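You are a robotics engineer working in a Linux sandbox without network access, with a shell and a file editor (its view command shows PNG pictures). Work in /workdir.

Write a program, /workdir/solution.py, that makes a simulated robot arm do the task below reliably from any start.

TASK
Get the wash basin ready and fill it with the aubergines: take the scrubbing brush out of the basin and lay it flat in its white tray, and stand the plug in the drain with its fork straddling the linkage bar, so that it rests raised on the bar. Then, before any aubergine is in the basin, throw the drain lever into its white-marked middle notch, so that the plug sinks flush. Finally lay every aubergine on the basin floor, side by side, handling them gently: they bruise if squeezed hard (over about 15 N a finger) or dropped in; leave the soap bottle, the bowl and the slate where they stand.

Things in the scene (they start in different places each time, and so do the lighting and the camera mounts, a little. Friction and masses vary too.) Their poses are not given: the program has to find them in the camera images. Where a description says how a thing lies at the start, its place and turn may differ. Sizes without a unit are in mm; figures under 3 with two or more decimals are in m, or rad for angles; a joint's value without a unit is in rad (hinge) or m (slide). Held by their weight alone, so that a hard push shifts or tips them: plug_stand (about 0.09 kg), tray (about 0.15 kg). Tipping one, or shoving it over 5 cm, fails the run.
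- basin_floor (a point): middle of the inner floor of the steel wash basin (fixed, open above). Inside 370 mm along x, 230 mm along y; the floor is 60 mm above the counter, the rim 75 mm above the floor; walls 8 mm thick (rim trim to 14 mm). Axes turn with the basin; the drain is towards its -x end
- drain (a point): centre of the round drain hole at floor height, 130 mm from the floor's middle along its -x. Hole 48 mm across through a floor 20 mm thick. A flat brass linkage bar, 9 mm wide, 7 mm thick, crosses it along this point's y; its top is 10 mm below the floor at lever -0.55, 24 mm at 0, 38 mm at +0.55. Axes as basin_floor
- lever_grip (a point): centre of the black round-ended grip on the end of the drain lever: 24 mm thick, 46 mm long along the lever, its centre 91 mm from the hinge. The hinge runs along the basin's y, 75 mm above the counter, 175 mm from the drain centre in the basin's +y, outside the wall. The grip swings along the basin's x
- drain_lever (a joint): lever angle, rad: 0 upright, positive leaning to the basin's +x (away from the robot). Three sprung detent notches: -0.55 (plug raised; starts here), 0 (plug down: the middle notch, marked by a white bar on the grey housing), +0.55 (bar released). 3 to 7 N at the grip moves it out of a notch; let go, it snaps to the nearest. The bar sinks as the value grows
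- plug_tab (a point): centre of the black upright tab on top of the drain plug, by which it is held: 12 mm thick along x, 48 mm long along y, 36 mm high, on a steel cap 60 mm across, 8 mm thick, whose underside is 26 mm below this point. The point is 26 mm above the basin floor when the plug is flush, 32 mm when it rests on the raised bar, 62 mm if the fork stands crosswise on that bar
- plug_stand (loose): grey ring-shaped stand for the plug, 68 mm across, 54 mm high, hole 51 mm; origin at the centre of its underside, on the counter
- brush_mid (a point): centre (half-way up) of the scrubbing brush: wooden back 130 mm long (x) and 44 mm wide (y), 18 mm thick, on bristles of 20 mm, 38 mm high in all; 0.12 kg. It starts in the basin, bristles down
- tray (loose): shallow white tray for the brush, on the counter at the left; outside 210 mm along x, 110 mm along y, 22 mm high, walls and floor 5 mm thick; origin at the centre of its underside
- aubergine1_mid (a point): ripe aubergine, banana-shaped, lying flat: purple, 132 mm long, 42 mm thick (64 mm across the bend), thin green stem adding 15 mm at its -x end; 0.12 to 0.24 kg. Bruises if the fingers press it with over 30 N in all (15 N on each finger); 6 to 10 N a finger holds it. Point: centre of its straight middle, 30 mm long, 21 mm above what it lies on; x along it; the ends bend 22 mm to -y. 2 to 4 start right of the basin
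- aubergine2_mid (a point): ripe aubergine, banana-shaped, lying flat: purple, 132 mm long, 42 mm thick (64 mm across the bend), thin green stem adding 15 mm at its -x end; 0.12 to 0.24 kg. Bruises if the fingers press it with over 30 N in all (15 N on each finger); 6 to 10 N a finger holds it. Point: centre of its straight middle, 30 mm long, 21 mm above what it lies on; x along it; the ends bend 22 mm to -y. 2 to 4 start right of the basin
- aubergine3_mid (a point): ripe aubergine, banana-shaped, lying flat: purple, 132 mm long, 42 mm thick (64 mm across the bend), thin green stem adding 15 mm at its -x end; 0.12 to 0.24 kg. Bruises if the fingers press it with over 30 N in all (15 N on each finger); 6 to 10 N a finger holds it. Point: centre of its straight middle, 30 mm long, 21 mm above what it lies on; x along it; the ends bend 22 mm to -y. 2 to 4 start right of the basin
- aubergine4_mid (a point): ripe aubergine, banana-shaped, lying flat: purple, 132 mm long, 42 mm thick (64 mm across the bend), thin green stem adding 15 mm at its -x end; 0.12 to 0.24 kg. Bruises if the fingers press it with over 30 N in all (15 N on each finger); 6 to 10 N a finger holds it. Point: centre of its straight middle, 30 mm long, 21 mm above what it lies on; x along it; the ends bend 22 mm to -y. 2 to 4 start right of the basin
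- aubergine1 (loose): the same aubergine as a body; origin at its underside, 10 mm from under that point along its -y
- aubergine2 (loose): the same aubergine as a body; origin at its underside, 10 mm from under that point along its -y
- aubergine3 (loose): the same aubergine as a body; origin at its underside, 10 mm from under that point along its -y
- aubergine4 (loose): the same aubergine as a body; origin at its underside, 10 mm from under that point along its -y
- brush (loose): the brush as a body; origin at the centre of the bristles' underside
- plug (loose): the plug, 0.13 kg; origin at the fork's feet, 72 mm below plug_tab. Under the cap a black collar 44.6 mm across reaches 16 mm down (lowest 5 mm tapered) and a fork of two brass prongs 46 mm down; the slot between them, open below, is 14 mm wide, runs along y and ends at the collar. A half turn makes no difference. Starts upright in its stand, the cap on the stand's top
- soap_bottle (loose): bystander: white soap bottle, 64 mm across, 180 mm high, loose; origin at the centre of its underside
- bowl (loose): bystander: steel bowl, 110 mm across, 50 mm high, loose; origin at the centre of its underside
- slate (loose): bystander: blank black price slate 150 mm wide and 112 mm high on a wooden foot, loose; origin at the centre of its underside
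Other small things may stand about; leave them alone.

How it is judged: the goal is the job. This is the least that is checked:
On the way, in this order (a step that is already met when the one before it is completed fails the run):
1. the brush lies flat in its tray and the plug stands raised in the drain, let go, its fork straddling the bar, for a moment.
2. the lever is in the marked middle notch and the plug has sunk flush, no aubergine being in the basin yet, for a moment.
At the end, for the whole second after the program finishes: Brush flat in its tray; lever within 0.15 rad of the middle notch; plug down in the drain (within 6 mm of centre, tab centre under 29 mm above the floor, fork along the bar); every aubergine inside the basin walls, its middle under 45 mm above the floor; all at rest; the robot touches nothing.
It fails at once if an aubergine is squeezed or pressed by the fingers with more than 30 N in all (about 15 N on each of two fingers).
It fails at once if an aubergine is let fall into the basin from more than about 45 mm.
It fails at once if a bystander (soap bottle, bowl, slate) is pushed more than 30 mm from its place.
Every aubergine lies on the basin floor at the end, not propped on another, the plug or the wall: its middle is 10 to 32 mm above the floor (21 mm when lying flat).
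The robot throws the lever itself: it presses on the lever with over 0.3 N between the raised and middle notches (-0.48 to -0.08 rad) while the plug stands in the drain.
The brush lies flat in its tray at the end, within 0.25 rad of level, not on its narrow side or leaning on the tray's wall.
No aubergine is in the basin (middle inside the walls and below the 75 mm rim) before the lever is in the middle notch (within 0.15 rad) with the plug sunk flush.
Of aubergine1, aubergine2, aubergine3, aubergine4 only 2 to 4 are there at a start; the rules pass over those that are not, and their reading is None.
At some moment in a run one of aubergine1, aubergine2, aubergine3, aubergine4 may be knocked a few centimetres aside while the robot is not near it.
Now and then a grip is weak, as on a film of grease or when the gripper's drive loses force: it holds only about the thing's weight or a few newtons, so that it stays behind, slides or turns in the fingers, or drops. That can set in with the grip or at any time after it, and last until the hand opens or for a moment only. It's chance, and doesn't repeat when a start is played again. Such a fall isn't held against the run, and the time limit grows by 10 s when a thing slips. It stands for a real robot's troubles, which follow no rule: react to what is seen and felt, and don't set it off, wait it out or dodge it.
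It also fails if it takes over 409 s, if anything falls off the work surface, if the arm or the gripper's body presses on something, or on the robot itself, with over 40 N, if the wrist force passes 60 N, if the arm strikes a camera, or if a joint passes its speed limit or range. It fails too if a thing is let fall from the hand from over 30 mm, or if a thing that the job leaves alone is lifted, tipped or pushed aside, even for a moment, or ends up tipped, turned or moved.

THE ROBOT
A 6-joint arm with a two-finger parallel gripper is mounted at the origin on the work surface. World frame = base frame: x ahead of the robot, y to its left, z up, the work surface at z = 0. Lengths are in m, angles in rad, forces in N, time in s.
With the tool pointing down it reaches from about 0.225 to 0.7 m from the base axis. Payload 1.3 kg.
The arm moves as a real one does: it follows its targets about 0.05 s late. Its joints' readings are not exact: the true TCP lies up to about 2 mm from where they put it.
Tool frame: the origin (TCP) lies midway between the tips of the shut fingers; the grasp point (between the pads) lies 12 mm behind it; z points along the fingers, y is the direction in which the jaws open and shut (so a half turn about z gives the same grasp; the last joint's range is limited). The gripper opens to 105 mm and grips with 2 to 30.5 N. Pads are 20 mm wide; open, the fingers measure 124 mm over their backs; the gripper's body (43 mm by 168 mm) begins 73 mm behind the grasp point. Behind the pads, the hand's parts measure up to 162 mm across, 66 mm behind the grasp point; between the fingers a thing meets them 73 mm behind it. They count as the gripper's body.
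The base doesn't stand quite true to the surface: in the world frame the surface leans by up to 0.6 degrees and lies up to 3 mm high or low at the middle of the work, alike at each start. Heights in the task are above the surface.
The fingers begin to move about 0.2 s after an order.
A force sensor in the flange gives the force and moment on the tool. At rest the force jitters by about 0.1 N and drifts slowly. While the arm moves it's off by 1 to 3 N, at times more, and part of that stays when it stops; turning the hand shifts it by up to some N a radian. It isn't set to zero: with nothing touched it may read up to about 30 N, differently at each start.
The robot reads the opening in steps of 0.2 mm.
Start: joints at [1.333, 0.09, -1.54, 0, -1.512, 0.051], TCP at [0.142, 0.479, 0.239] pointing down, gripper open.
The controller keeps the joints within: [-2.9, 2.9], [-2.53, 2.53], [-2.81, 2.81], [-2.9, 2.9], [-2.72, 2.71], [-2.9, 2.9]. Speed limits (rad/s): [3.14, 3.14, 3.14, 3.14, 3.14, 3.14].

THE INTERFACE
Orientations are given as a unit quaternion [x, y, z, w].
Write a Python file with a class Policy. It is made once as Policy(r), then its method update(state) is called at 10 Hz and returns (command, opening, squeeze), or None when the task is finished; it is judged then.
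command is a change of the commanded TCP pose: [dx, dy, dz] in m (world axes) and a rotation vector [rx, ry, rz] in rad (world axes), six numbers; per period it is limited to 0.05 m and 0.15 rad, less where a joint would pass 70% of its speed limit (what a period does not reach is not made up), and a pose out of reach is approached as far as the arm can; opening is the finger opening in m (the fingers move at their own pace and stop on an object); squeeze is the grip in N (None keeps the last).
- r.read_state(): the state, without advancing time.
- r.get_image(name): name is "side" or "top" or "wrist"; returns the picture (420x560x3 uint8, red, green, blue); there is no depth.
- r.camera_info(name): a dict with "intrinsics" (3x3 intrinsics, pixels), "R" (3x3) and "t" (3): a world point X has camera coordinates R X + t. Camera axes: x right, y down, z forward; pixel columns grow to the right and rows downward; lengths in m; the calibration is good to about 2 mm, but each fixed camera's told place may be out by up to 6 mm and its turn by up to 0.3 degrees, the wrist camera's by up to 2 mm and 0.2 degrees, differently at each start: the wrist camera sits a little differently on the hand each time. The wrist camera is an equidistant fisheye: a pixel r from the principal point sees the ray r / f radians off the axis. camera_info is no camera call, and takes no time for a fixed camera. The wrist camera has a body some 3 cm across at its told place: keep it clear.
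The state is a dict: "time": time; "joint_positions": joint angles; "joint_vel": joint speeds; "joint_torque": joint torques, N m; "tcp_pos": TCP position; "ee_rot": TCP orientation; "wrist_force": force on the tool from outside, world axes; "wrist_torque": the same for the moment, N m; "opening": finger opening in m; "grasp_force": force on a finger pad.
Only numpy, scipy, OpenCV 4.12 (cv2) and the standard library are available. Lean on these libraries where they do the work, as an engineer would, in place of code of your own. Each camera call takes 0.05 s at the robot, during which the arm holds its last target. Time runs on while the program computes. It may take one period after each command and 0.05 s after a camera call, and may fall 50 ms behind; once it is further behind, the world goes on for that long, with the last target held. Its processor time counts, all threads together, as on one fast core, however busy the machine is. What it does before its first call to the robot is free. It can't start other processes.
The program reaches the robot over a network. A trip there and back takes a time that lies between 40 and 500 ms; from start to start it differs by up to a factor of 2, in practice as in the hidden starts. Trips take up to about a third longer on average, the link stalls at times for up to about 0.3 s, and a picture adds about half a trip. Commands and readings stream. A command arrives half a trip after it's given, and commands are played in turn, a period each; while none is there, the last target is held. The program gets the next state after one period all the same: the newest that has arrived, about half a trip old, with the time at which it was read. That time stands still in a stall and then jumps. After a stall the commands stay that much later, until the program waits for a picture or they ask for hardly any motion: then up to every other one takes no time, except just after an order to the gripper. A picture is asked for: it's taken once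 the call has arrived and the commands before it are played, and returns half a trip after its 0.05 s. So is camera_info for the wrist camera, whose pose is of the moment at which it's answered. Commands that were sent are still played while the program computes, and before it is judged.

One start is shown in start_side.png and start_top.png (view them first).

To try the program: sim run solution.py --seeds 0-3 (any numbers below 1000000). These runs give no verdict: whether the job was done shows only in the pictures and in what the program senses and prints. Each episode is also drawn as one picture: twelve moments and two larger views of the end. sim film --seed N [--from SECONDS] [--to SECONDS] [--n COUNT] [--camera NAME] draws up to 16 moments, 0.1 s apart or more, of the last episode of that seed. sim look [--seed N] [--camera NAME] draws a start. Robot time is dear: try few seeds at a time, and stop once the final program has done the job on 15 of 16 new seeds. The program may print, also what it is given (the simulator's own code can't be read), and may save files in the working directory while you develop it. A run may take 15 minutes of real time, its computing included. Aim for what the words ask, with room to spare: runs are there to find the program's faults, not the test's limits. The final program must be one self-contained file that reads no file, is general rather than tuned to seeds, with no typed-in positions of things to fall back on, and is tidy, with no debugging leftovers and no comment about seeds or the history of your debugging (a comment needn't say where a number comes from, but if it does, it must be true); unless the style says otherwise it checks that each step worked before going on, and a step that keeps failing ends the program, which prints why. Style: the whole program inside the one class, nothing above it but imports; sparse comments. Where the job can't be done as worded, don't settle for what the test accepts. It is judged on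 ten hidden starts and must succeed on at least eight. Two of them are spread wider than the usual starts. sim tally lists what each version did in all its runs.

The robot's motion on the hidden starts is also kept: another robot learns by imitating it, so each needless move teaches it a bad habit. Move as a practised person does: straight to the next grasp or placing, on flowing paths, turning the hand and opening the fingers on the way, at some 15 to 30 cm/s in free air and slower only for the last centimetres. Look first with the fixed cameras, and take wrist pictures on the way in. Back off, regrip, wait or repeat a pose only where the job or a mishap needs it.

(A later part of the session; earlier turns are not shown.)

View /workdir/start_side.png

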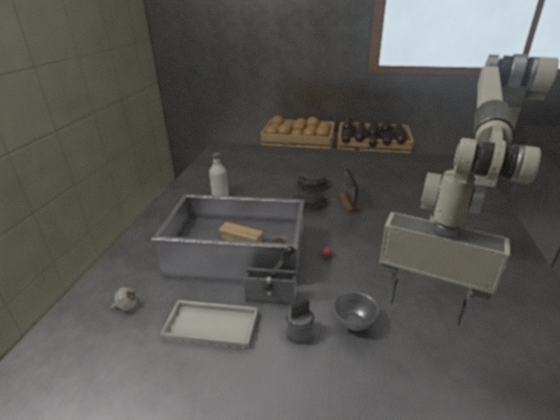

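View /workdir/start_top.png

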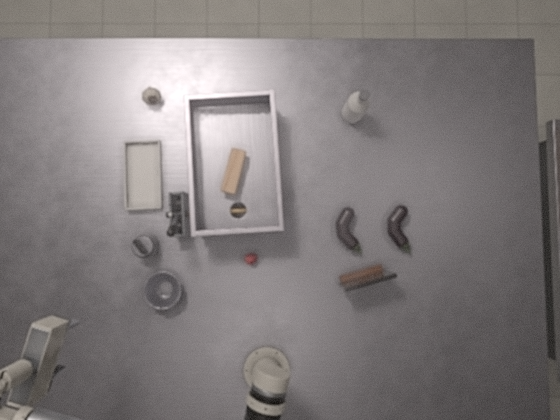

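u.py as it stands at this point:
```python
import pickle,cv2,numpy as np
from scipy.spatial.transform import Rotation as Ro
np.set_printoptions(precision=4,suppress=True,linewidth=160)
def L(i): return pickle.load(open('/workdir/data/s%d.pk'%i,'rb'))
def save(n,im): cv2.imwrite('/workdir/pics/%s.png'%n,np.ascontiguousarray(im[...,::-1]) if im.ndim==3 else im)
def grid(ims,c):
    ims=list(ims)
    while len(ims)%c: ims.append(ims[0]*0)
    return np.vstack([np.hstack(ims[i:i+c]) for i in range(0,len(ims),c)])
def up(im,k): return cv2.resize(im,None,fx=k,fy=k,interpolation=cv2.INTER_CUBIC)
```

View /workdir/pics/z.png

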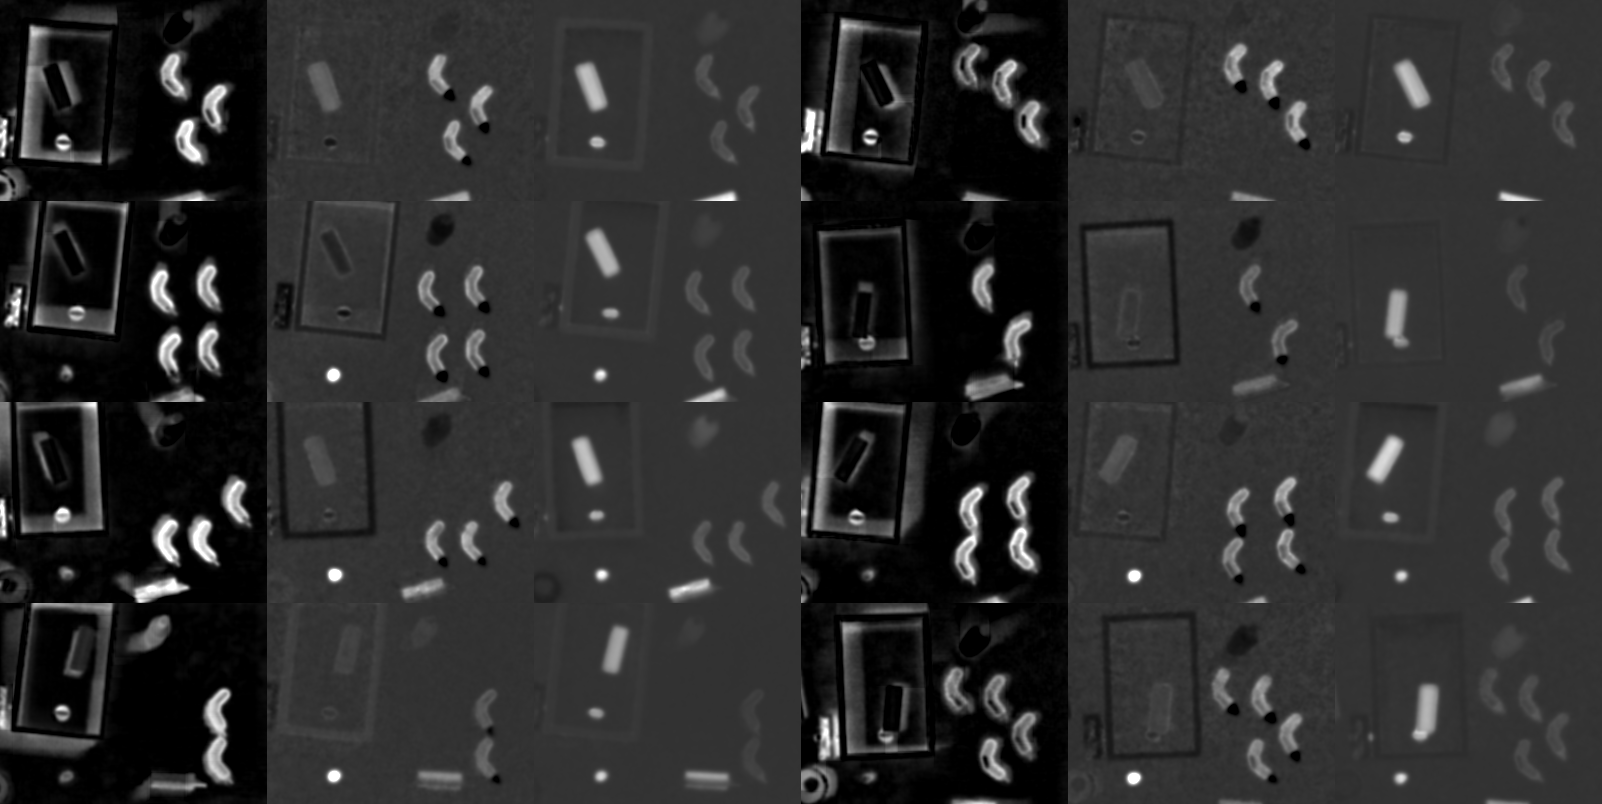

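```bash
cd /workdir; cat > p_vision.py <<'E'
    # ---------------------------------------------------------------- geometry

    @staticmethod
    def frame(pos=(0, 0, 0), yaw=0.0, pitch=0.0, roll=0.0):
        T = np.eye(4)
        T[:3, :3] = Rotation.from_euler("xyz", [roll, pitch, yaw]).as_matrix()
        T[:3, 3] = pos
        return T

    @staticmethod
    def apply(T, P):
        return np.asarray(P, float) @ T[:3, :3].T + T[:3, 3]

    @staticmethod
    def heading(T):
        return np.arctan2(-T[0, 1], T[1, 1])

    @staticmethod
    def wrap(a, period=2 * np.pi):
        return (a + period / 2) % period - period / 2

    @staticmethod
    def unit(v):
        return v / (np.linalg.norm(v, axis=-1, keepdims=True) + 1e-12)

    def local(self, T, P):
        return (np.asarray(P, float) - T[:3, 3]) @ T[:3, :3]

    def turned(self, T, near, period=np.pi):
        """T turned about its own z by a symmetry of the thing, to head closest to `near`."""
        a = self.heading(T) - near
        return T @ self.frame(yaw=self.wrap(a, period) - a)

    # An outline is an array of rows (point, tangent) in the thing's own frame.

    def line(self, a, b, n):
        a, b = np.array(a, float), np.array(b, float)
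        u = (np.arange(n)[:, None] + 0.5) / n
        return np.hstack([a + u * (b - a), np.tile(self.unit(b - a), (n, 1))])

    def rectangle(self, hx, hy, z, n):
        c = [(hx, hy, z), (-hx, hy, z), (-hx, -hy, z), (hx, -hy, z)]
        return np.vstack([self.line(c[i - 1], c[i], n) for i in range(4)])

    @staticmethod
    def arc(r, z, n, mid=0.0, half=np.pi):
        a = mid + half * ((np.arange(n) + 0.5) * 2 / n - 1)
        return np.c_[r * np.cos(a), r * np.sin(a), 0 * a + z, -np.sin(a), np.cos(a), 0 * a]

    def box_outline(self, centre, half, eye, n):
        rows = []
        for k in range(3):
            i, j = (k + 1) % 3, (k + 2) % 3
            for si, sj in itertools.product((-1, 1), repeat=2):
                fi, fj = (s * (eye[m] - centre[m]) > half[m] for s, m in ((si, i), (sj, j)))
                if fi != fj:
                    c, d = np.array(centre, float), np.eye(3)[k] * half[k] * 0.85
                    c[i] += si * half[i]
                    c[j] += sj * half[j]
                    d *= si * sj * (1 if fj else -1)
                    rows.append(self.line(c - d, c + d, max(3, round(n * half[k] / max(half)))))
        return np.vstack(rows)

    def flanks(self, r, z0, z1, eye, n):
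        s = r * self.unit(np.array([-eye[1], eye[0], 0]))
        return np.vstack([self.line(k * s + [0, 0, z0], k * s + [0, 0, z1], n) for k in (-1, 1)])

    def basin_outline(self, eye):
        return np.vstack([self.rectangle(0.185 + w, 0.115 + w, 0.075, 24) for w in self.TRIM])

    def drain_outline(self, eye):
        bar = [self.line((s * 0.0045, -s * 0.014, -0.01), (s * 0.0045, s * 0.014, -0.01), 10) for s in (-1, 1)]
        return np.vstack([self.arc(self.HOLE, 0, 60)] + bar)

    def brush_outline(self, eye):
        return self.box_outline((0, 0, 0.029), (0.065, 0.022, 0.009), eye, 16)

    def plug_outline(self, eye):
        """Tab and cap, about the tab's centre."""
        half = np.array([0.006, 0.024, 0.018])
        cap = self.arc(self.CAP, -0.0185, 64)
        rays = cap[:, None, :3] + self.unit(eye - cap[:, None, :3]) * np.linspace(0, 0.06, 16)[:, None]
        hidden = (np.abs(rays) < half + 0.002).all(2).any(1)
        return np.vstack([self.box_outline((0, 0, 0), half, eye, 16), cap[~hidden]])

    def stand_outline(self, eye):
        a = np.arctan2(eye[1], eye[0])
        if eye[2] > 1.5 * np.hypot(eye[0], eye[1]):
            return self.arc(0.032, 0.058, 24)
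        return np.vstack([self.flanks(0.034, 0.004, 0.052, eye, 5), self.arc(0.034, 0, 6, a, 1.2),
                          self.arc(0.030, 0.062, 8)])

    def bottle_outline(self, eye):
        a = np.arctan2(eye[1], eye[0])
        return np.vstack([self.flanks(0.032, 0.02, 0.115, eye, 7), self.flanks(0.013, 0.15, 0.178, eye, 2),
                          self.arc(0.032, 0, 6, a, 1.3)])

    def aubergine_outline(self, eye):
        spine, rows = self.SPINE, []
        for i, side in itertools.product(range(3), (1, -1)):
            a, b = spine[i], spine[i + 1]
            if side < 0:
                cut = self.unit(b - a) * 0.008
                a, b = b - cut * (i < 2), a + cut * (i > 0)
            rows.append(self.line(a, b, 9 if i != 1 or side > 0 else 3))
        for end, mid in ((spine[0], -2.51), (spine[3], -0.63)):
            tip = self.arc(0, 0, 12, mid, np.pi / 2)
            rows.append(np.c_[tip[:, :3] + end, -tip[:, 3:]])
        rows = np.vstack(rows)
        rows[:, :3] += 0.021 * self.unit(np.cross(eye - rows[:, :3], rows[:, 3:]))
        return rows

    def lever_outline(self, eye):
        """The grip, about its centre, z along the lever."""
        a = np.arctan2(eye[1], eye[0]) + np.pi
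        rows = [self.line((0, 0, -0.011), (0, 0, 0.011), 8), self.line((0, 0, 0.011), (0, 0, -0.011), 8)]
        ray, out = self.unit(eye), np.array([0, 0, 1.0])
        side = self.unit(np.cross(ray, out))
        out = np.cross(side, ray)
        u = np.linspace(0.1, np.pi - 0.1, 16)[:, None]
        rows.append(np.c_[np.tile((0, 0, 0.011), (16, 1)), np.cos(u) * out + np.sin(u) * side])
        rows = np.vstack(rows)
        rows[:, :3] -= 0.012 * self.unit(np.cross(ray, rows[:, 3:]))
        return rows

    # ---------------------------------------------------------------- image tools

    def make_view(self, image, K, cam, fisheye):
        log = np.log(cv2.GaussianBlur(image.astype(np.float32), (0, 0), 0.7 if fisheye else 1.0) + 8)
        log -= np.median(log[::6, ::6] - log[::6, ::6, 1:2], axis=(0, 1))
        red, green, blue = cv2.split(log)
        return dict(K=K, cam=cam, fisheye=fisheye, grey=(red + green + blue) / 3,
                    purple=np.minimum(red, blue) - green, wood=red - blue)

    def project(self, view, P):
        c, K = self.local(view["cam"], P), view["K"]
        r = np.hypot(c[..., 0], c[..., 1]) + 1e-9
        k = np.arctan2(r, c[..., 2]) / r if view["fisheye"] else 1 / c[..., 2]
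        return c[..., :2] * k[..., None] * K[0, 0] + K[:2, 2]

    @staticmethod
    def sample(image, uv):
        flat = uv.reshape(len(uv), -1, 2).astype(np.float32)
        return cv2.remap(image, flat, None, cv2.INTER_LINEAR,
                         borderMode=cv2.BORDER_REPLICATE).reshape(uv.shape[:-1])

    def visible(self, view, P):
        uv = self.project(view, P)
        ok = (uv > 3).all(-1) & (uv < (556, 416)).all(-1)
        if "hand" in view:
            ok &= self.sample(view["hand"], uv) == 0
        return ok

    def grid(self, T, half, step):
        x, y = (np.arange(-round(h / step), round(h / step) + 1) * step for h in half)
        return self.apply(T, np.stack(np.meshgrid(x, y, [0], indexing="ij"), -1)[:, :, 0])

    def edge_map(self, view, outline, T, P):
        """Mean edge strength along a thing's outline, for each of its places P."""
        rows = outline(self.local(T, view["cam"][:3, 3]))
        offsets = rows[:, :3] @ T[:3, :3].T
        uv = self.project(view, T[:3, 3] + offsets)
        t = self.unit(self.project(view, T[:3, 3] + offsets + 1e-3 * rows[:, 3:] @ T[:3, :3].T) - uv)
        n = t[:, ::-1] * (1, -1)
        uv = self.project(view, P[..., None, :] + offsets)
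        step = self.sample(view["grey"], uv + n) - self.sample(view["grey"], uv - n)
        return np.tanh(np.abs(step) / 0.15).mean(-1)

    def fit(self, view, outline, T, sigma, widths=(5, 3, 2), mix=(("grey", 1),), sign=0):
        """Pull an outline onto the picture's edges. sigma: prior spread of the six pose
        terms in the thing's frame. Returns the pose and the share of the outline that fits."""
        image = sum(view[name] * np.float32(w) for name, w in mix)
        sigma, start, x = np.array(sigma) + 1e-9, T, np.zeros(6)

        def pose(x):
            return start @ self.frame(x[:3] * sigma[:3], *(x[3:] * sigma[3:])[::-1])

        for width in widths:
            T = pose(x)
            rows = outline(self.local(T, view["cam"][:3, 3]))
            seen = self.visible(view, self.apply(T, rows[:, :3]))
            if seen.sum() < 12:
                return T, 0.0
            P, tangent = rows[seen, :3], rows[seen, 3:]
            uv = self.project(view, self.apply(T, P))
            t = self.unit(self.project(view, self.apply(T, P + 1e-4 * tangent)) - uv)
            n = t[:, ::-1] * (1, -1)
            s = np.arange(-width - 1, width + 1.01, 0.25)
            profile = sum(self.sample(image, (uv + k * t)[:, None] + n[:, None] * s[:, None]) for k in (-1, 0, 1))
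            slope = (profile[:, 6:] - profile[:, :-6]) / 3
            slope = slope * sign if sign else np.abs(slope)
            s, mid = s[4:-4], slope[:, 1:-1]
            peak = mid * (mid >= slope[:, 2:]) * (mid >= slope[:, :-2])
            best = (np.tanh(peak / 0.4) * np.exp(-0.5 * (s / width) ** 2)).argmax(1)
            shift, strength = s[best], peak[np.arange(len(P)), best]
            weight = np.clip(strength / 0.12, 0, 1)
            J = np.stack([((self.project(view, self.apply(pose(x + 0.01 * e), P)) - uv) * n).sum(1) / 0.01
                          for e in np.eye(6)], 1)
            found = least_squares(lambda d: np.r_[weight * (J @ d - shift), x + d], np.zeros(6),
                                  jac=lambda d: np.vstack([weight[:, None] * J, np.eye(6)]),
                                  loss="cauchy", f_scale=0.25 * width, max_nfev=12)
            x = x + found.x
        return pose(x), np.mean((np.abs(J @ found.x - shift) < 1.0) & (strength > 0.05))

    # ---------------------------------------------------------------- finding things

    def find_frame(self, view, T, reach, sizes, turns, step=0.003):
        """The level rectangle (or nested rectangles) near T with the strongest edges."""
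        best, margin = (-1, None), np.array(sizes[-1]) / 2
        for turn in turns:
            F = T @ self.frame(yaw=turn)
            P = self.grid(F, margin + reach, step)
            plan = self.sample(view["grey"], self.project(view, P))
            gx, gy = (np.tanh(np.abs(cv2.Sobel(plan, -1, *k)) / (100 * step)) for k in ((0, 1), (1, 0)))
            score = 0
            for size in sizes:
                nx, ny = (round(v / 2 / step) for v in size)
                a, b = cv2.blur(gx, (2 * ny + 1, 1)), cv2.blur(gy, (1, 2 * nx + 1))
                score = score + np.roll(a, nx, 0) + np.roll(a, -nx, 0) + np.roll(b, ny, 1) + np.roll(b, -ny, 1)
            score = score[nx:-nx, ny:-ny] / (4 * len(sizes))
            if score.max() > best[0]:
                F[:3, 3] = P[nx:-nx, ny:-ny].reshape(-1, 3)[score.argmax()]
                best = (score.max(), F)
        return best[1], best[0]

    def find_basin(self, view, near=None):
        sizes = [(0.37 + 2 * w, 0.23 + 2 * w) for w in self.TRIM]
        if near is None:
            rim, _ = self.find_frame(view, self.frame((0.55, 0, 0.135)), (0.2, 0.25), sizes,
                                     np.arange(-0.45, 0.46, 0.03), 0.004)
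        else:
            rim, _ = self.find_frame(view, near @ self.frame((0, 0, 0.075)), (0.016, 0.016), sizes, [0], 0.002)
        return self.fit(view, self.basin_outline, rim @ self.frame((0, 0, -0.075)),
                        (0.005, 0.005, 0.003 * view["fisheye"], 0, 0, 0.02), (3, 2, 2))

    def find_tray(self, view):
        rim, score = self.find_frame(view, self.basin @ self.frame((0, 0.35, -0.038)), (0.2, 0.17), [(0.21, 0.11)],
                                     np.arange(-0.6, 0.61, 0.04))
        return rim @ self.frame((0, 0, -0.022)), score

    def find_standing(self, views, outline, T, half, extra):
        """Where on the counter near T the outline, and the cue `extra`, best suit all views."""
        for step in (0.006, 0.002):
            P = self.grid(T, half, step)
            score = sum(self.edge_map(v, outline, T, P) for v in views) / len(views) + extra(P)
            T, half = self.frame(P.reshape(-1, 3)[score.argmax()]), (0.012, 0.012)
        return T

    def brightness(self, view, P, offsets):
        return self.sample(view["grey"], self.project(view, P[..., None, :] + offsets)).mean(-1)

    def find_plug(self, top, side):
        def dark_tab(P):
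            contrast = [self.brightness(v, P, self.arc(0.024, z, 8)[:, :3])
                        - self.brightness(v, P, self.arc(0.003, 0.088, 3)[:, :3])
                        for v, z in ((top, 0.062), (side, 0.04))]
            housing = (np.abs(self.local(self.basin, P)[..., :2] - (-0.13, 0.155)) < (0.09, 0.06)).all(-1)
            return 0.5 * np.tanh(np.minimum(*contrast) / 0.3) - housing

        near = self.frame(self.apply(self.basin, (-0.14, 0.36, -0.06)))
        stand = self.find_standing((top, side), self.stand_outline, near, (0.21, 0.2), dark_tab)
        return self.find_tab((top, side), stand @ self.frame((0, 0, 0.08)), 0.006, 0.002)

    def find_tab(self, views, T, reach, step, turns=None):
        """Search place and turn of the plug's tab near T: darker just inside its outline than outside."""
        best = (-np.inf, T)
        for turn in np.arange(0, np.pi, 0.1) if turns is None else turns:
            F = T @ self.frame(yaw=turn)
            P, score = self.grid(F, (reach, reach), step), 0
            for view in views:
                eye = self.local(F, view["cam"][:3, 3])
                rows = self.box_outline((0, 0, 0), (0.006, 0.024, 0.018), eye, 6)
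                out = self.unit(np.cross(rows[:, 3:], eye - rows[:, :3])) * (0.0015 if view["fisheye"] else 0.004)
                a, b = (self.sample(view["grey"], self.project(view, P[..., None, :] + (rows[:, :3] + k * out) @ F[:3, :3].T))
                        for k in (1, -1))
                score = score + np.tanh((a - b) / 0.4).mean(-1)
                if view["fisheye"]:
                    score = score + 0.4 * self.edge_map(view, lambda e: self.arc(self.CAP, -0.0185, 20), F, P)
            if score.max() > best[0]:
                F[:3, 3] = P.reshape(-1, 3)[score.argmax()]
                best = (score.max(), F)
        return best[1]

    def find_bottle(self, top, side):
        def white(P):
            body = self.line((0, 0, 0.07), (0, 0, 0.125), 3)[:, :3]
            beside = np.maximum(*(self.brightness(side, P, body + (k, 0, 0)) for k in (-0.055, 0.055)))
            return np.tanh((self.brightness(side, P, body) - beside) / 0.5)

        near = self.frame(self.apply(self.basin, (0.1, -0.33, -0.06)))
        return self.find_standing((top, side), self.bottle_outline, near, (0.24, 0.19), white)

    def find_wood(self, view, T, half, step=0.002):
        """Wood-coloured oblongs in the plane of T: (pose, length, width), largest first."""
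        P = self.grid(T, half, step)
        plan = self.sample(view["wood"], self.project(view, P)) * self.visible(view, P)
        level = max(0.12, 0.5 * cv2.blur(plan, (9, 9)).max())
        mask = cv2.morphologyEx((plan > level).astype(np.uint8), cv2.MORPH_OPEN, np.ones((7, 7), np.uint8))
        found = []
        for contour in cv2.findContours(mask, cv2.RETR_EXTERNAL, cv2.CHAIN_APPROX_NONE)[0]:
            points = P[contour[:, 0, 1], contour[:, 0, 0], :2].astype(np.float32) * 1000
            centre, size, angle = cv2.minAreaRect(points)
            if max(size) > 70:
                yaw = self.wrap(np.radians(angle + 90 * (size[1] > size[0])), np.pi)
                found.append((self.frame((centre[0] / 1000, centre[1] / 1000, T[2, 3]), yaw),
                              max(size) / 1000, min(size) / 1000))
        return sorted(found, key=lambda f: -f[1] * f[2])

    def find_aubergines(self, view, T, half, step=0.003):
        """Poses of the aubergines whose middles lie about in the plane of T."""
        P = self.grid(T, np.array(half) + 0.075, step)
        uv, seen = self.project(view, P), self.visible(view, P)
        purple, grey = (self.sample(view[k], uv) for k in ("purple", "grey"))
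        purple = np.clip(purple, -0.02, 0.12) * seen
        dark = np.clip(cv2.morphologyEx(grey, cv2.MORPH_BLACKHAT, np.ones((27, 27), np.uint8)), 0, 0.7) * seen
        cue = (purple + 0.06 * dark).astype(np.float32)
        turns = np.arange(0, 2 * np.pi, np.pi / 12)
        maps = []
        for turn in turns:
            d = self.spine_distance(self.grid(self.frame(yaw=-turn), (0.078, 0.078), step))
            body, ring = d < 0.019, (d > 0.023) & (d < 0.032)
            maps.append((body, ring, cv2.filter2D(cue, -1, (body / body.sum() - ring / ring.sum()).astype(np.float32))))
        scores, n = np.array([m[2] for m in maps]), len(maps[0][0]) // 2
        scores, found = scores[:, n:-n, n:-n], []
        for _ in range(8):
            k, i, j = np.unravel_index(scores.argmax(), scores.shape)
            if scores[k, i, j] < 0.025:
                break
            body, ring, _ = maps[k]
            p, d = (a[i:i + 2 * n + 1, j:j + 2 * n + 1] for a in (purple, dark))
            F = self.frame(P[i + n, j + n], self.heading(T) + turns[k])
            tint = np.percentile(p[body], 35) - np.median(p[ring])
            self.dbg.append((round(float(scores[k, i, j]),3), round(float(tint),3), round(float(np.median(d[body])),2)))
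            if tint > 0.012 and np.median(d[body]) > 0.1:
                found.append(F)
            scores[:, self.spine_distance(self.local(F, P[n:-n, n:-n])) < 0.034] = 0
        return found

    def spine_distance(self, P):
        a, d = self.SPINE[:-1], np.diff(self.SPINE, axis=0)
        rel = P[..., None, :] - a
        u = np.clip((rel * d).sum(-1) / (d * d).sum(-1), 0, 1)
        return np.linalg.norm(rel - u[..., None] * d, axis=-1).min(-1)
E
cat > p_head.py <<'E'
import itertools

import cv2
import numpy as np
from scipy.optimize import least_squares
from scipy.spatial.transform import Rotation


class Policy:
    SPINE = np.array([[-0.045, -0.022, 0], [-0.015, 0, 0], [0.015, 0, 0], [0.045, -0.022, 0]])
    TRIM = (0.0, 0.014)
    HOLE = 0.024
    CAP = 0.030
    dbg=[]

E
cat p_head.py p_vision.py > vis.py
cat >> u.py <<'E'
def mk(p,img,ci,fish):
    cam=np.eye(4);cam[:3,:3]=ci['R'].T;cam[:3,3]=-ci['R'].T@ci['t']
    v=p.make_view(img,ci['intrinsics'],cam,fish);v['img']=img;return v
def draw(p,v,im,outline,T,k=1,col=(0,255,0),o=(0,0)):
    rows=outline(p.local(T,v['cam'][:3,3]))
    for u in p.project(v,p.apply(T,rows[:,:3])):
        u=(u-o+.5)*k-.5
        cv2.circle(im,(int(u[0]*16),int(u[1]*16)),16,col,-1,cv2.LINE_AA,4)
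def pz(p,T): return np.r_[T[:3,3],p.heading(T)]
E
cat > t1.py <<'E'
from u import *
import time,vis
cv2.setNumThreads(1)
p=vis.Policy();out=[];out2=[]
for s in range(18):
    d=L(s);t=[time.process_time()]
    top=mk(p,d['top'],d['top_i'],False);side=mk(p,d['side'],d['side_i'],False);t.append(time.process_time())
    p.basin,q=p.find_basin(top);t.append(time.process_time())
    tray,q2=p.find_tray(top);t.append(time.process_time())
    plug=p.find_plug(top,side);t.append(time.process_time())
    bot=p.find_bottle(top,side);t.append(time.process_time())
    br=p.find_wood(top,p.basin@p.frame((0,0,.038)),(.185,.115))
    sl=p.find_wood(top,p.frame((.4,-.4,.02)),(.35,.25));p.dbg=[];t.append(time.process_time())
    au=p.find_aubergines(top,p.frame((.5,-.37,.021)),(.27,.24));t.append(time.process_time())
    print(s,round(q,2),round(q2,2),pz(p,plug),bot[:2,3],np.array([b[1:] for b in br+sl]).ravel(),len(au),p.dbg)
    for v,o,oo in((top,out,(100,60)),(side,out2,(110,140))):
        im=up(v['img'][oo[1]:oo[1]+260,oo[0]:oo[0]+340],1.4)
        for f,T in [(p.basin_outline,p.basin),(lambda e:p.rectangle(.105,.055,.022,6),tray),(lambda e:p.box_outline((0,0,0),(.006,.024,.018),e,4),plug),(p.bottle_outline,bot)]+[(lambda e:p.rectangle(b[1]/2,b[2]/2,0,4),b[0]) for b in br+sl]+[(lambda e:p.aubergine_outline(e)[::3],a) for a in au]: draw(p,v,im,f,T,1.4,o=oo)
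        o.append(im)
print(np.diff(t))
save('z',grid(out,4));save('z2',grid(out2,4))
E
OMP_NUM_THREADS=1 python3 t1.py
```

View /workdir/pics/z.png

```text
0 0.64 0.88 [0.4011 0.3923 0.08   0.2   ] [ 0.7576 -0.2776] [0.1342 0.0519 0.1282 0.0358] 2 [(0.046, 0.016, 0.7), (0.044, 0.012, 0.7), (0.043, 0.014, 0.7), (0.029, 0.007, 0.7)]
1 0.56 0.96 [0.3777 0.4428 0.08   1.2   ] [ 0.7724 -0.2932] [0.1342 0.0501 0.1261 0.0509] 4 [(0.049, 0.019, 0.7), (0.047, 0.02, 0.68), (0.047, 0.016, 0.7), (0.045, 0.017, 0.63), (0.026, 0.007, 0.61)]
2 0.71 0.92 [0.4587 0.3175 0.08   2.9   ] [ 0.7881 -0.2598] [0.137  0.0518 0.122  0.046 ] 3 [(0.049, 0.022, 0.63), (0.041, 0.016, 0.61), (0.037, 0.02, 0.47), (0.028, 0.006, 0.54), (0.026, 0.006, 0.58), (0.026, 0.011, 0.43)]
3 0.67 0.98 [0.4399 0.3306 0.08   2.2   ] [ 0.7918 -0.2984] [0.1349 0.0499 0.1295 0.0343] 0 [(0.038, 0.011, 0.66), (0.037, 0.009, 0.64), (0.027, 0.007, 0.56)]
4 0.49 0.96 [0.4309 0.3381 0.08   2.9   ] [ 0.7562 -0.2636] [0.1348 0.0488 0.127  0.0375] 0 [(0.037, 0.006, 0.7), (0.037, 0.004, 0.7), (0.037, 0.005, 0.7), (0.034, 0.002, 0.7)]
5 0.53 0.88 [0.2788 0.2563 0.08   0.5   ] [ 0.7458 -0.2536] [0.1311 0.0501 0.1248 0.0294] 0 [(0.03, -0.001, 0.7), (0.025, 0.002, 0.57)]
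6 0.59 0.92 [0.3978 0.4117 0.08   1.6   ] [ 0.7407 -0.2764] [0.1545 0.055  0.1231 0.0363] 0 [(0.032, 0.004, 0.64), (0.031, 0.004, 0.65)]
7 0.46 0.89 [0.4539 0.3332 0.08   0.3   ] [ 0.7589 -0.2633] [0.1326 0.0471 0.126  0.03  ] 5 [(0.054, 0.03, 0.68), (0.053, 0.025, 0.62), (0.05, 0.025, 0.64), (0.05, 0.025, 0.63), (0.032, 0.012, 0.56), (0.029, 0.008, 0.52), (0.027, 0.01, 0.53)]
8 0.56 0.95 [0.4294 0.3686 0.08   0.2   ] [ 0.762  -0.3106] [0.1341 0.0477 0.1224 0.0308] 0 [(0.04, 0.011, 0.7), (0.039, 0.009, 0.7), (0.035, 0.005, 0.7)]
9 0.47 0.9 [0.3541 0.32   0.08   0.3   ] [ 0.7904 -0.2166] [0.1368 0.0548 0.1236 0.0361] 2 [(0.047, 0.02, 0.7), (0.044, 0.015, 0.7), (0.027, 0.007, 0.64), (0.026, 0.005, 0.7)]
10 0.58 0.98 [0.3791 0.3568 0.08   1.7   ] [ 0.7622 -0.2392] [0.1325 0.0487 0.1253 0.041 ] 0 [(0.032, 0.004, 0.7), (0.032, 0.0, 0.7), (0.03, -0.001, 0.7), (0.028, -0.002, 0.7)]
11 0.54 0.95 [0.4348 0.3952 0.08   0.2   ] [ 0.7281 -0.2779] [0.1345 0.0498 0.122  0.0295] 4 [(0.056, 0.025, 0.7), (0.056, 0.027, 0.7), (0.052, 0.023, 0.7), (0.052, 0.023, 0.7), (0.026, 0.008, 0.65)]
12 0.54 0.84 [0.3949 0.4418 0.08   0.2   ] [ 0.5162 -0.1607] [0.128  0.048  0.1259 0.0364] 3 [(0.05, 0.024, 0.7), (0.049, 0.021, 0.7), (0.048, 0.019, 0.7), (0.026, 0.008, 0.7)]
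13 0.68 0.84 [0.452  0.4219 0.08   1.    ] [ 0.7396 -0.2819] [0.132  0.049  0.1241 0.0322] 3 [(0.05, 0.019, 0.7), (0.049, 0.017, 0.7), (0.043, 0.021, 0.55)]
14 0.49 0.86 [0.3932 0.3497 0.08   0.1   ] [ 0.5145 -0.2095] [0.1297 0.0449 0.1273 0.0306] 1 [(0.041, 0.01, 0.7), (0.041, 0.011, 0.7), (0.038, 0.012, 0.7), (0.038, 0.009, 0.7)]
15 0.64 0.8 [0.3901 0.3759 0.08   1.5   ] [ 0.895  -0.0896] [0.1302 0.0451 0.1252 0.0277] 0 [(0.036, 0.008, 0.7), (0.035, 0.009, 0.7)]
16 0.58 0.97 [0.4117 0.3486 0.08   0.2   ] [ 0.4753 -0.2739] [0.1297 0.0471 0.1219 0.0324] 3 [(0.061, 0.031, 0.7), (0.058, 0.029, 0.7), (0.053, 0.02, 0.7), (0.026, 0.009, 0.7)]
17 0.58 0.87 [0.4293 0.3329 0.08   0.2   ] [ 0.7297 -0.2657] [0.1574 0.0553 0.124  0.03  ] 1 [(0.035, 0.013, 0.49), (0.035, 0.009, 0.6), (0.031, 0.012, 0.48), (0.03, 0.009, 0.51)]
[0.0082 0.0743 0.045  0.0504 0.0252 0.0149 0.1041]
```

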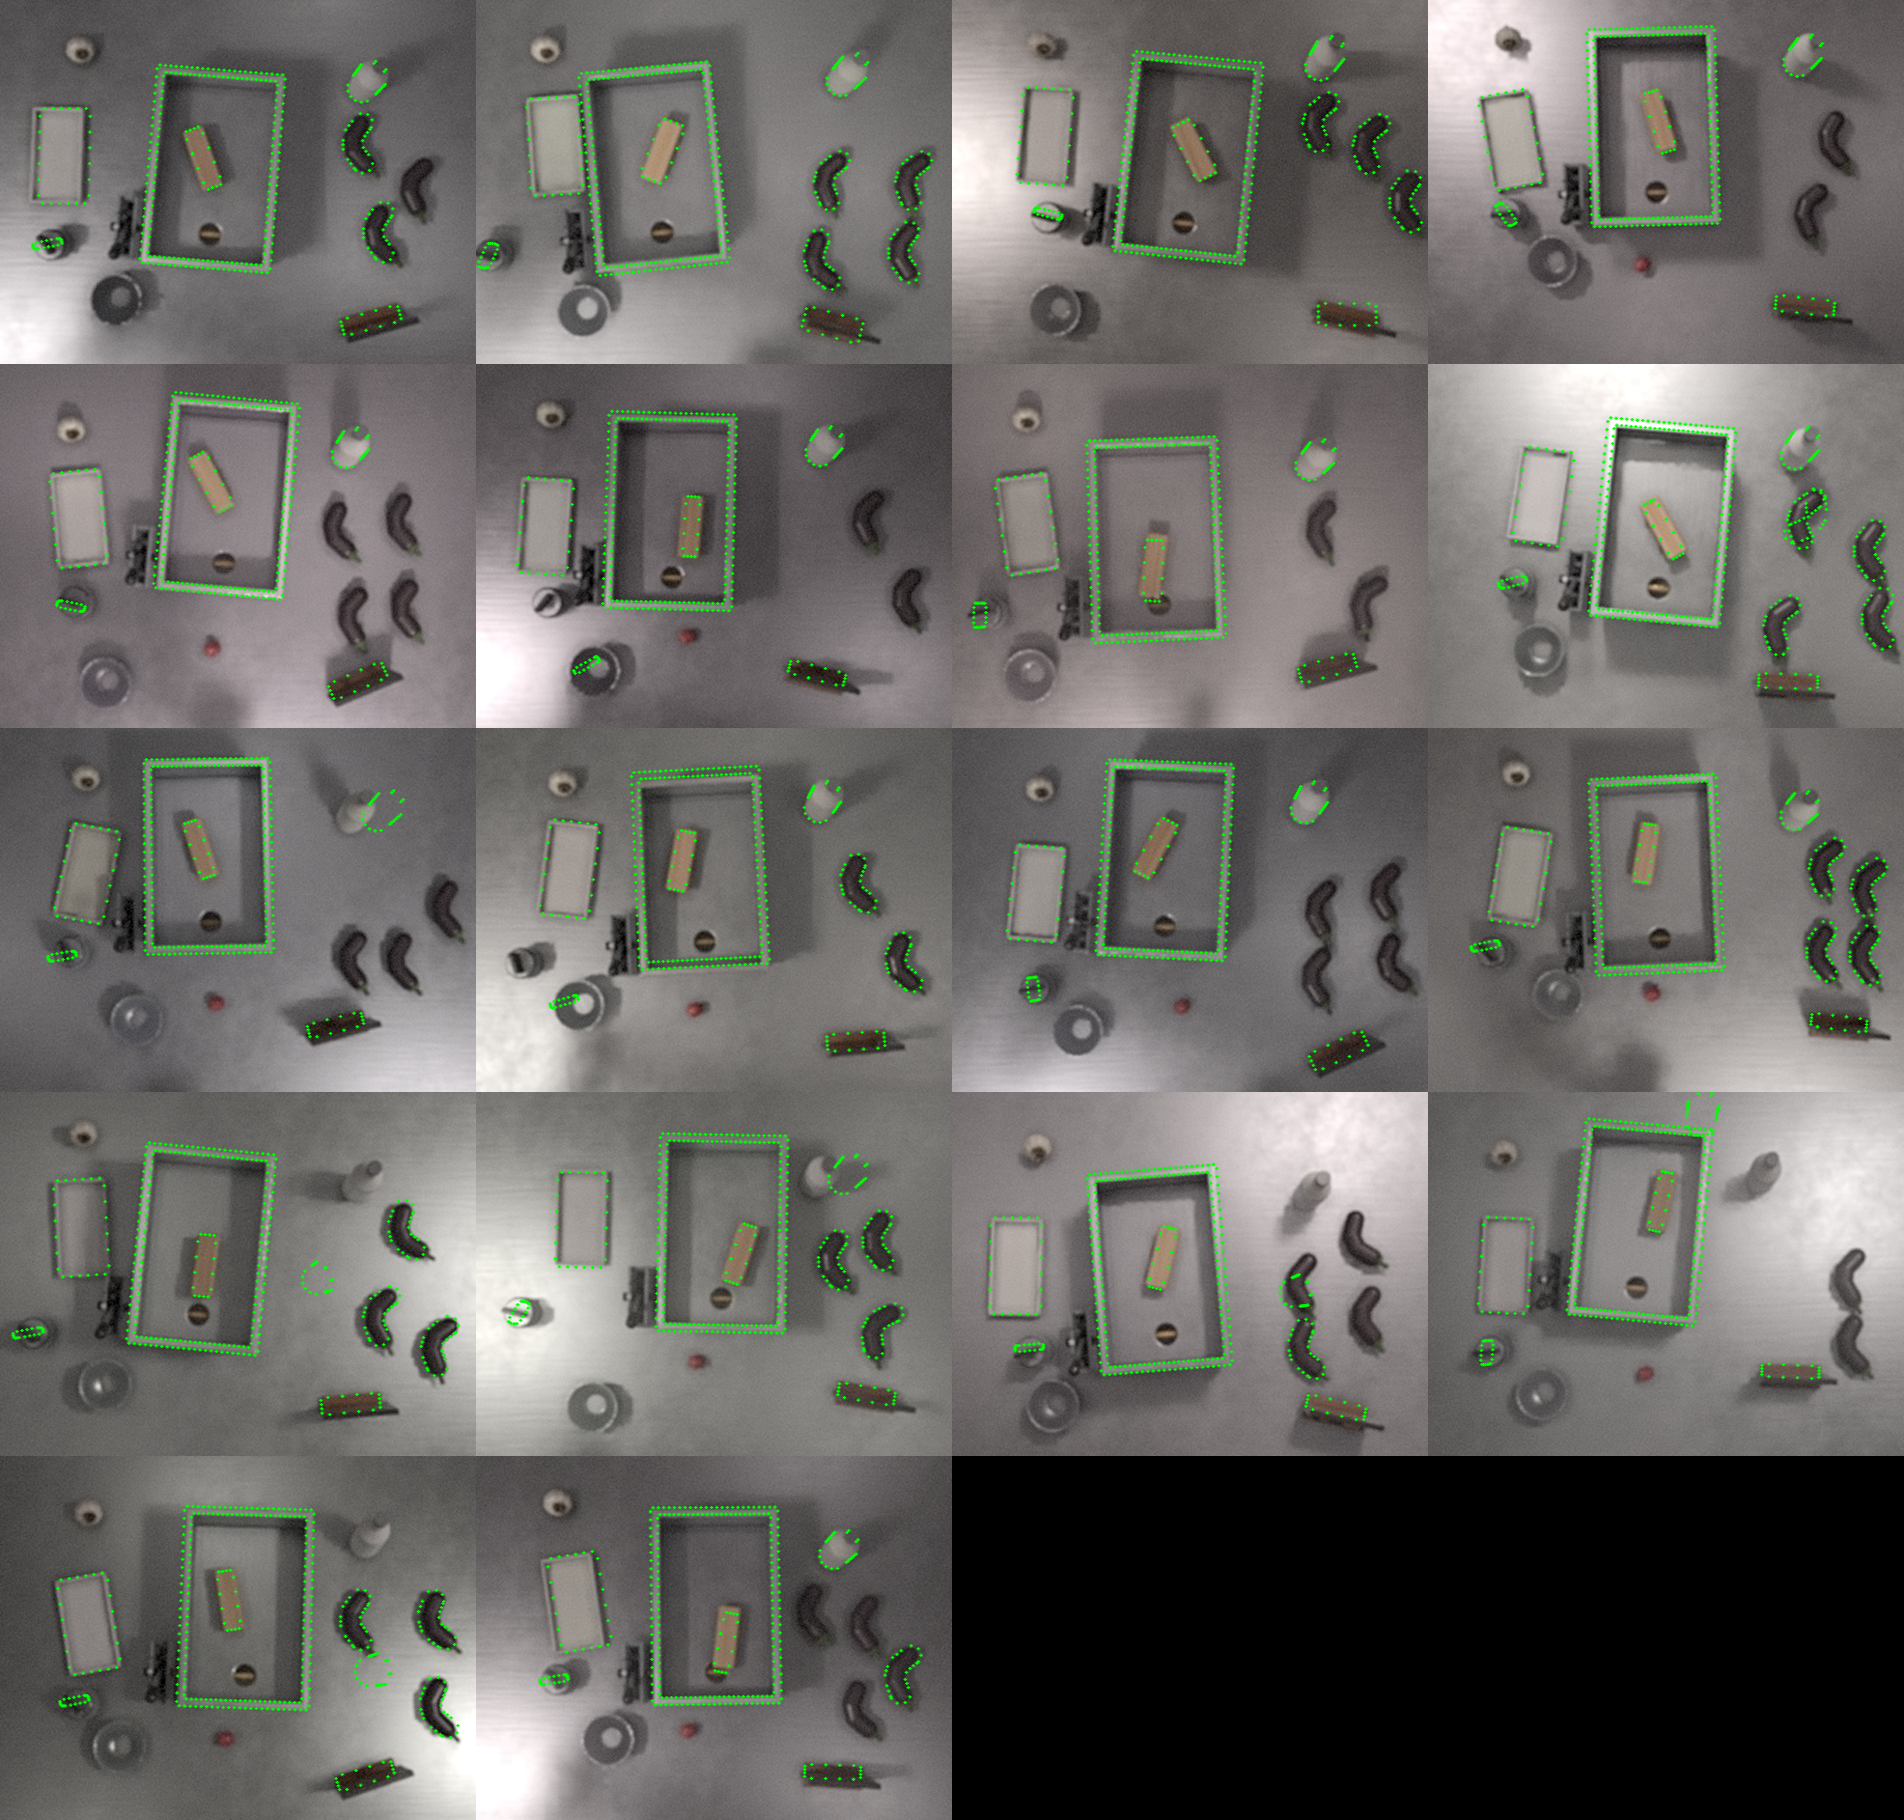

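View /workdir/pics/z2.png

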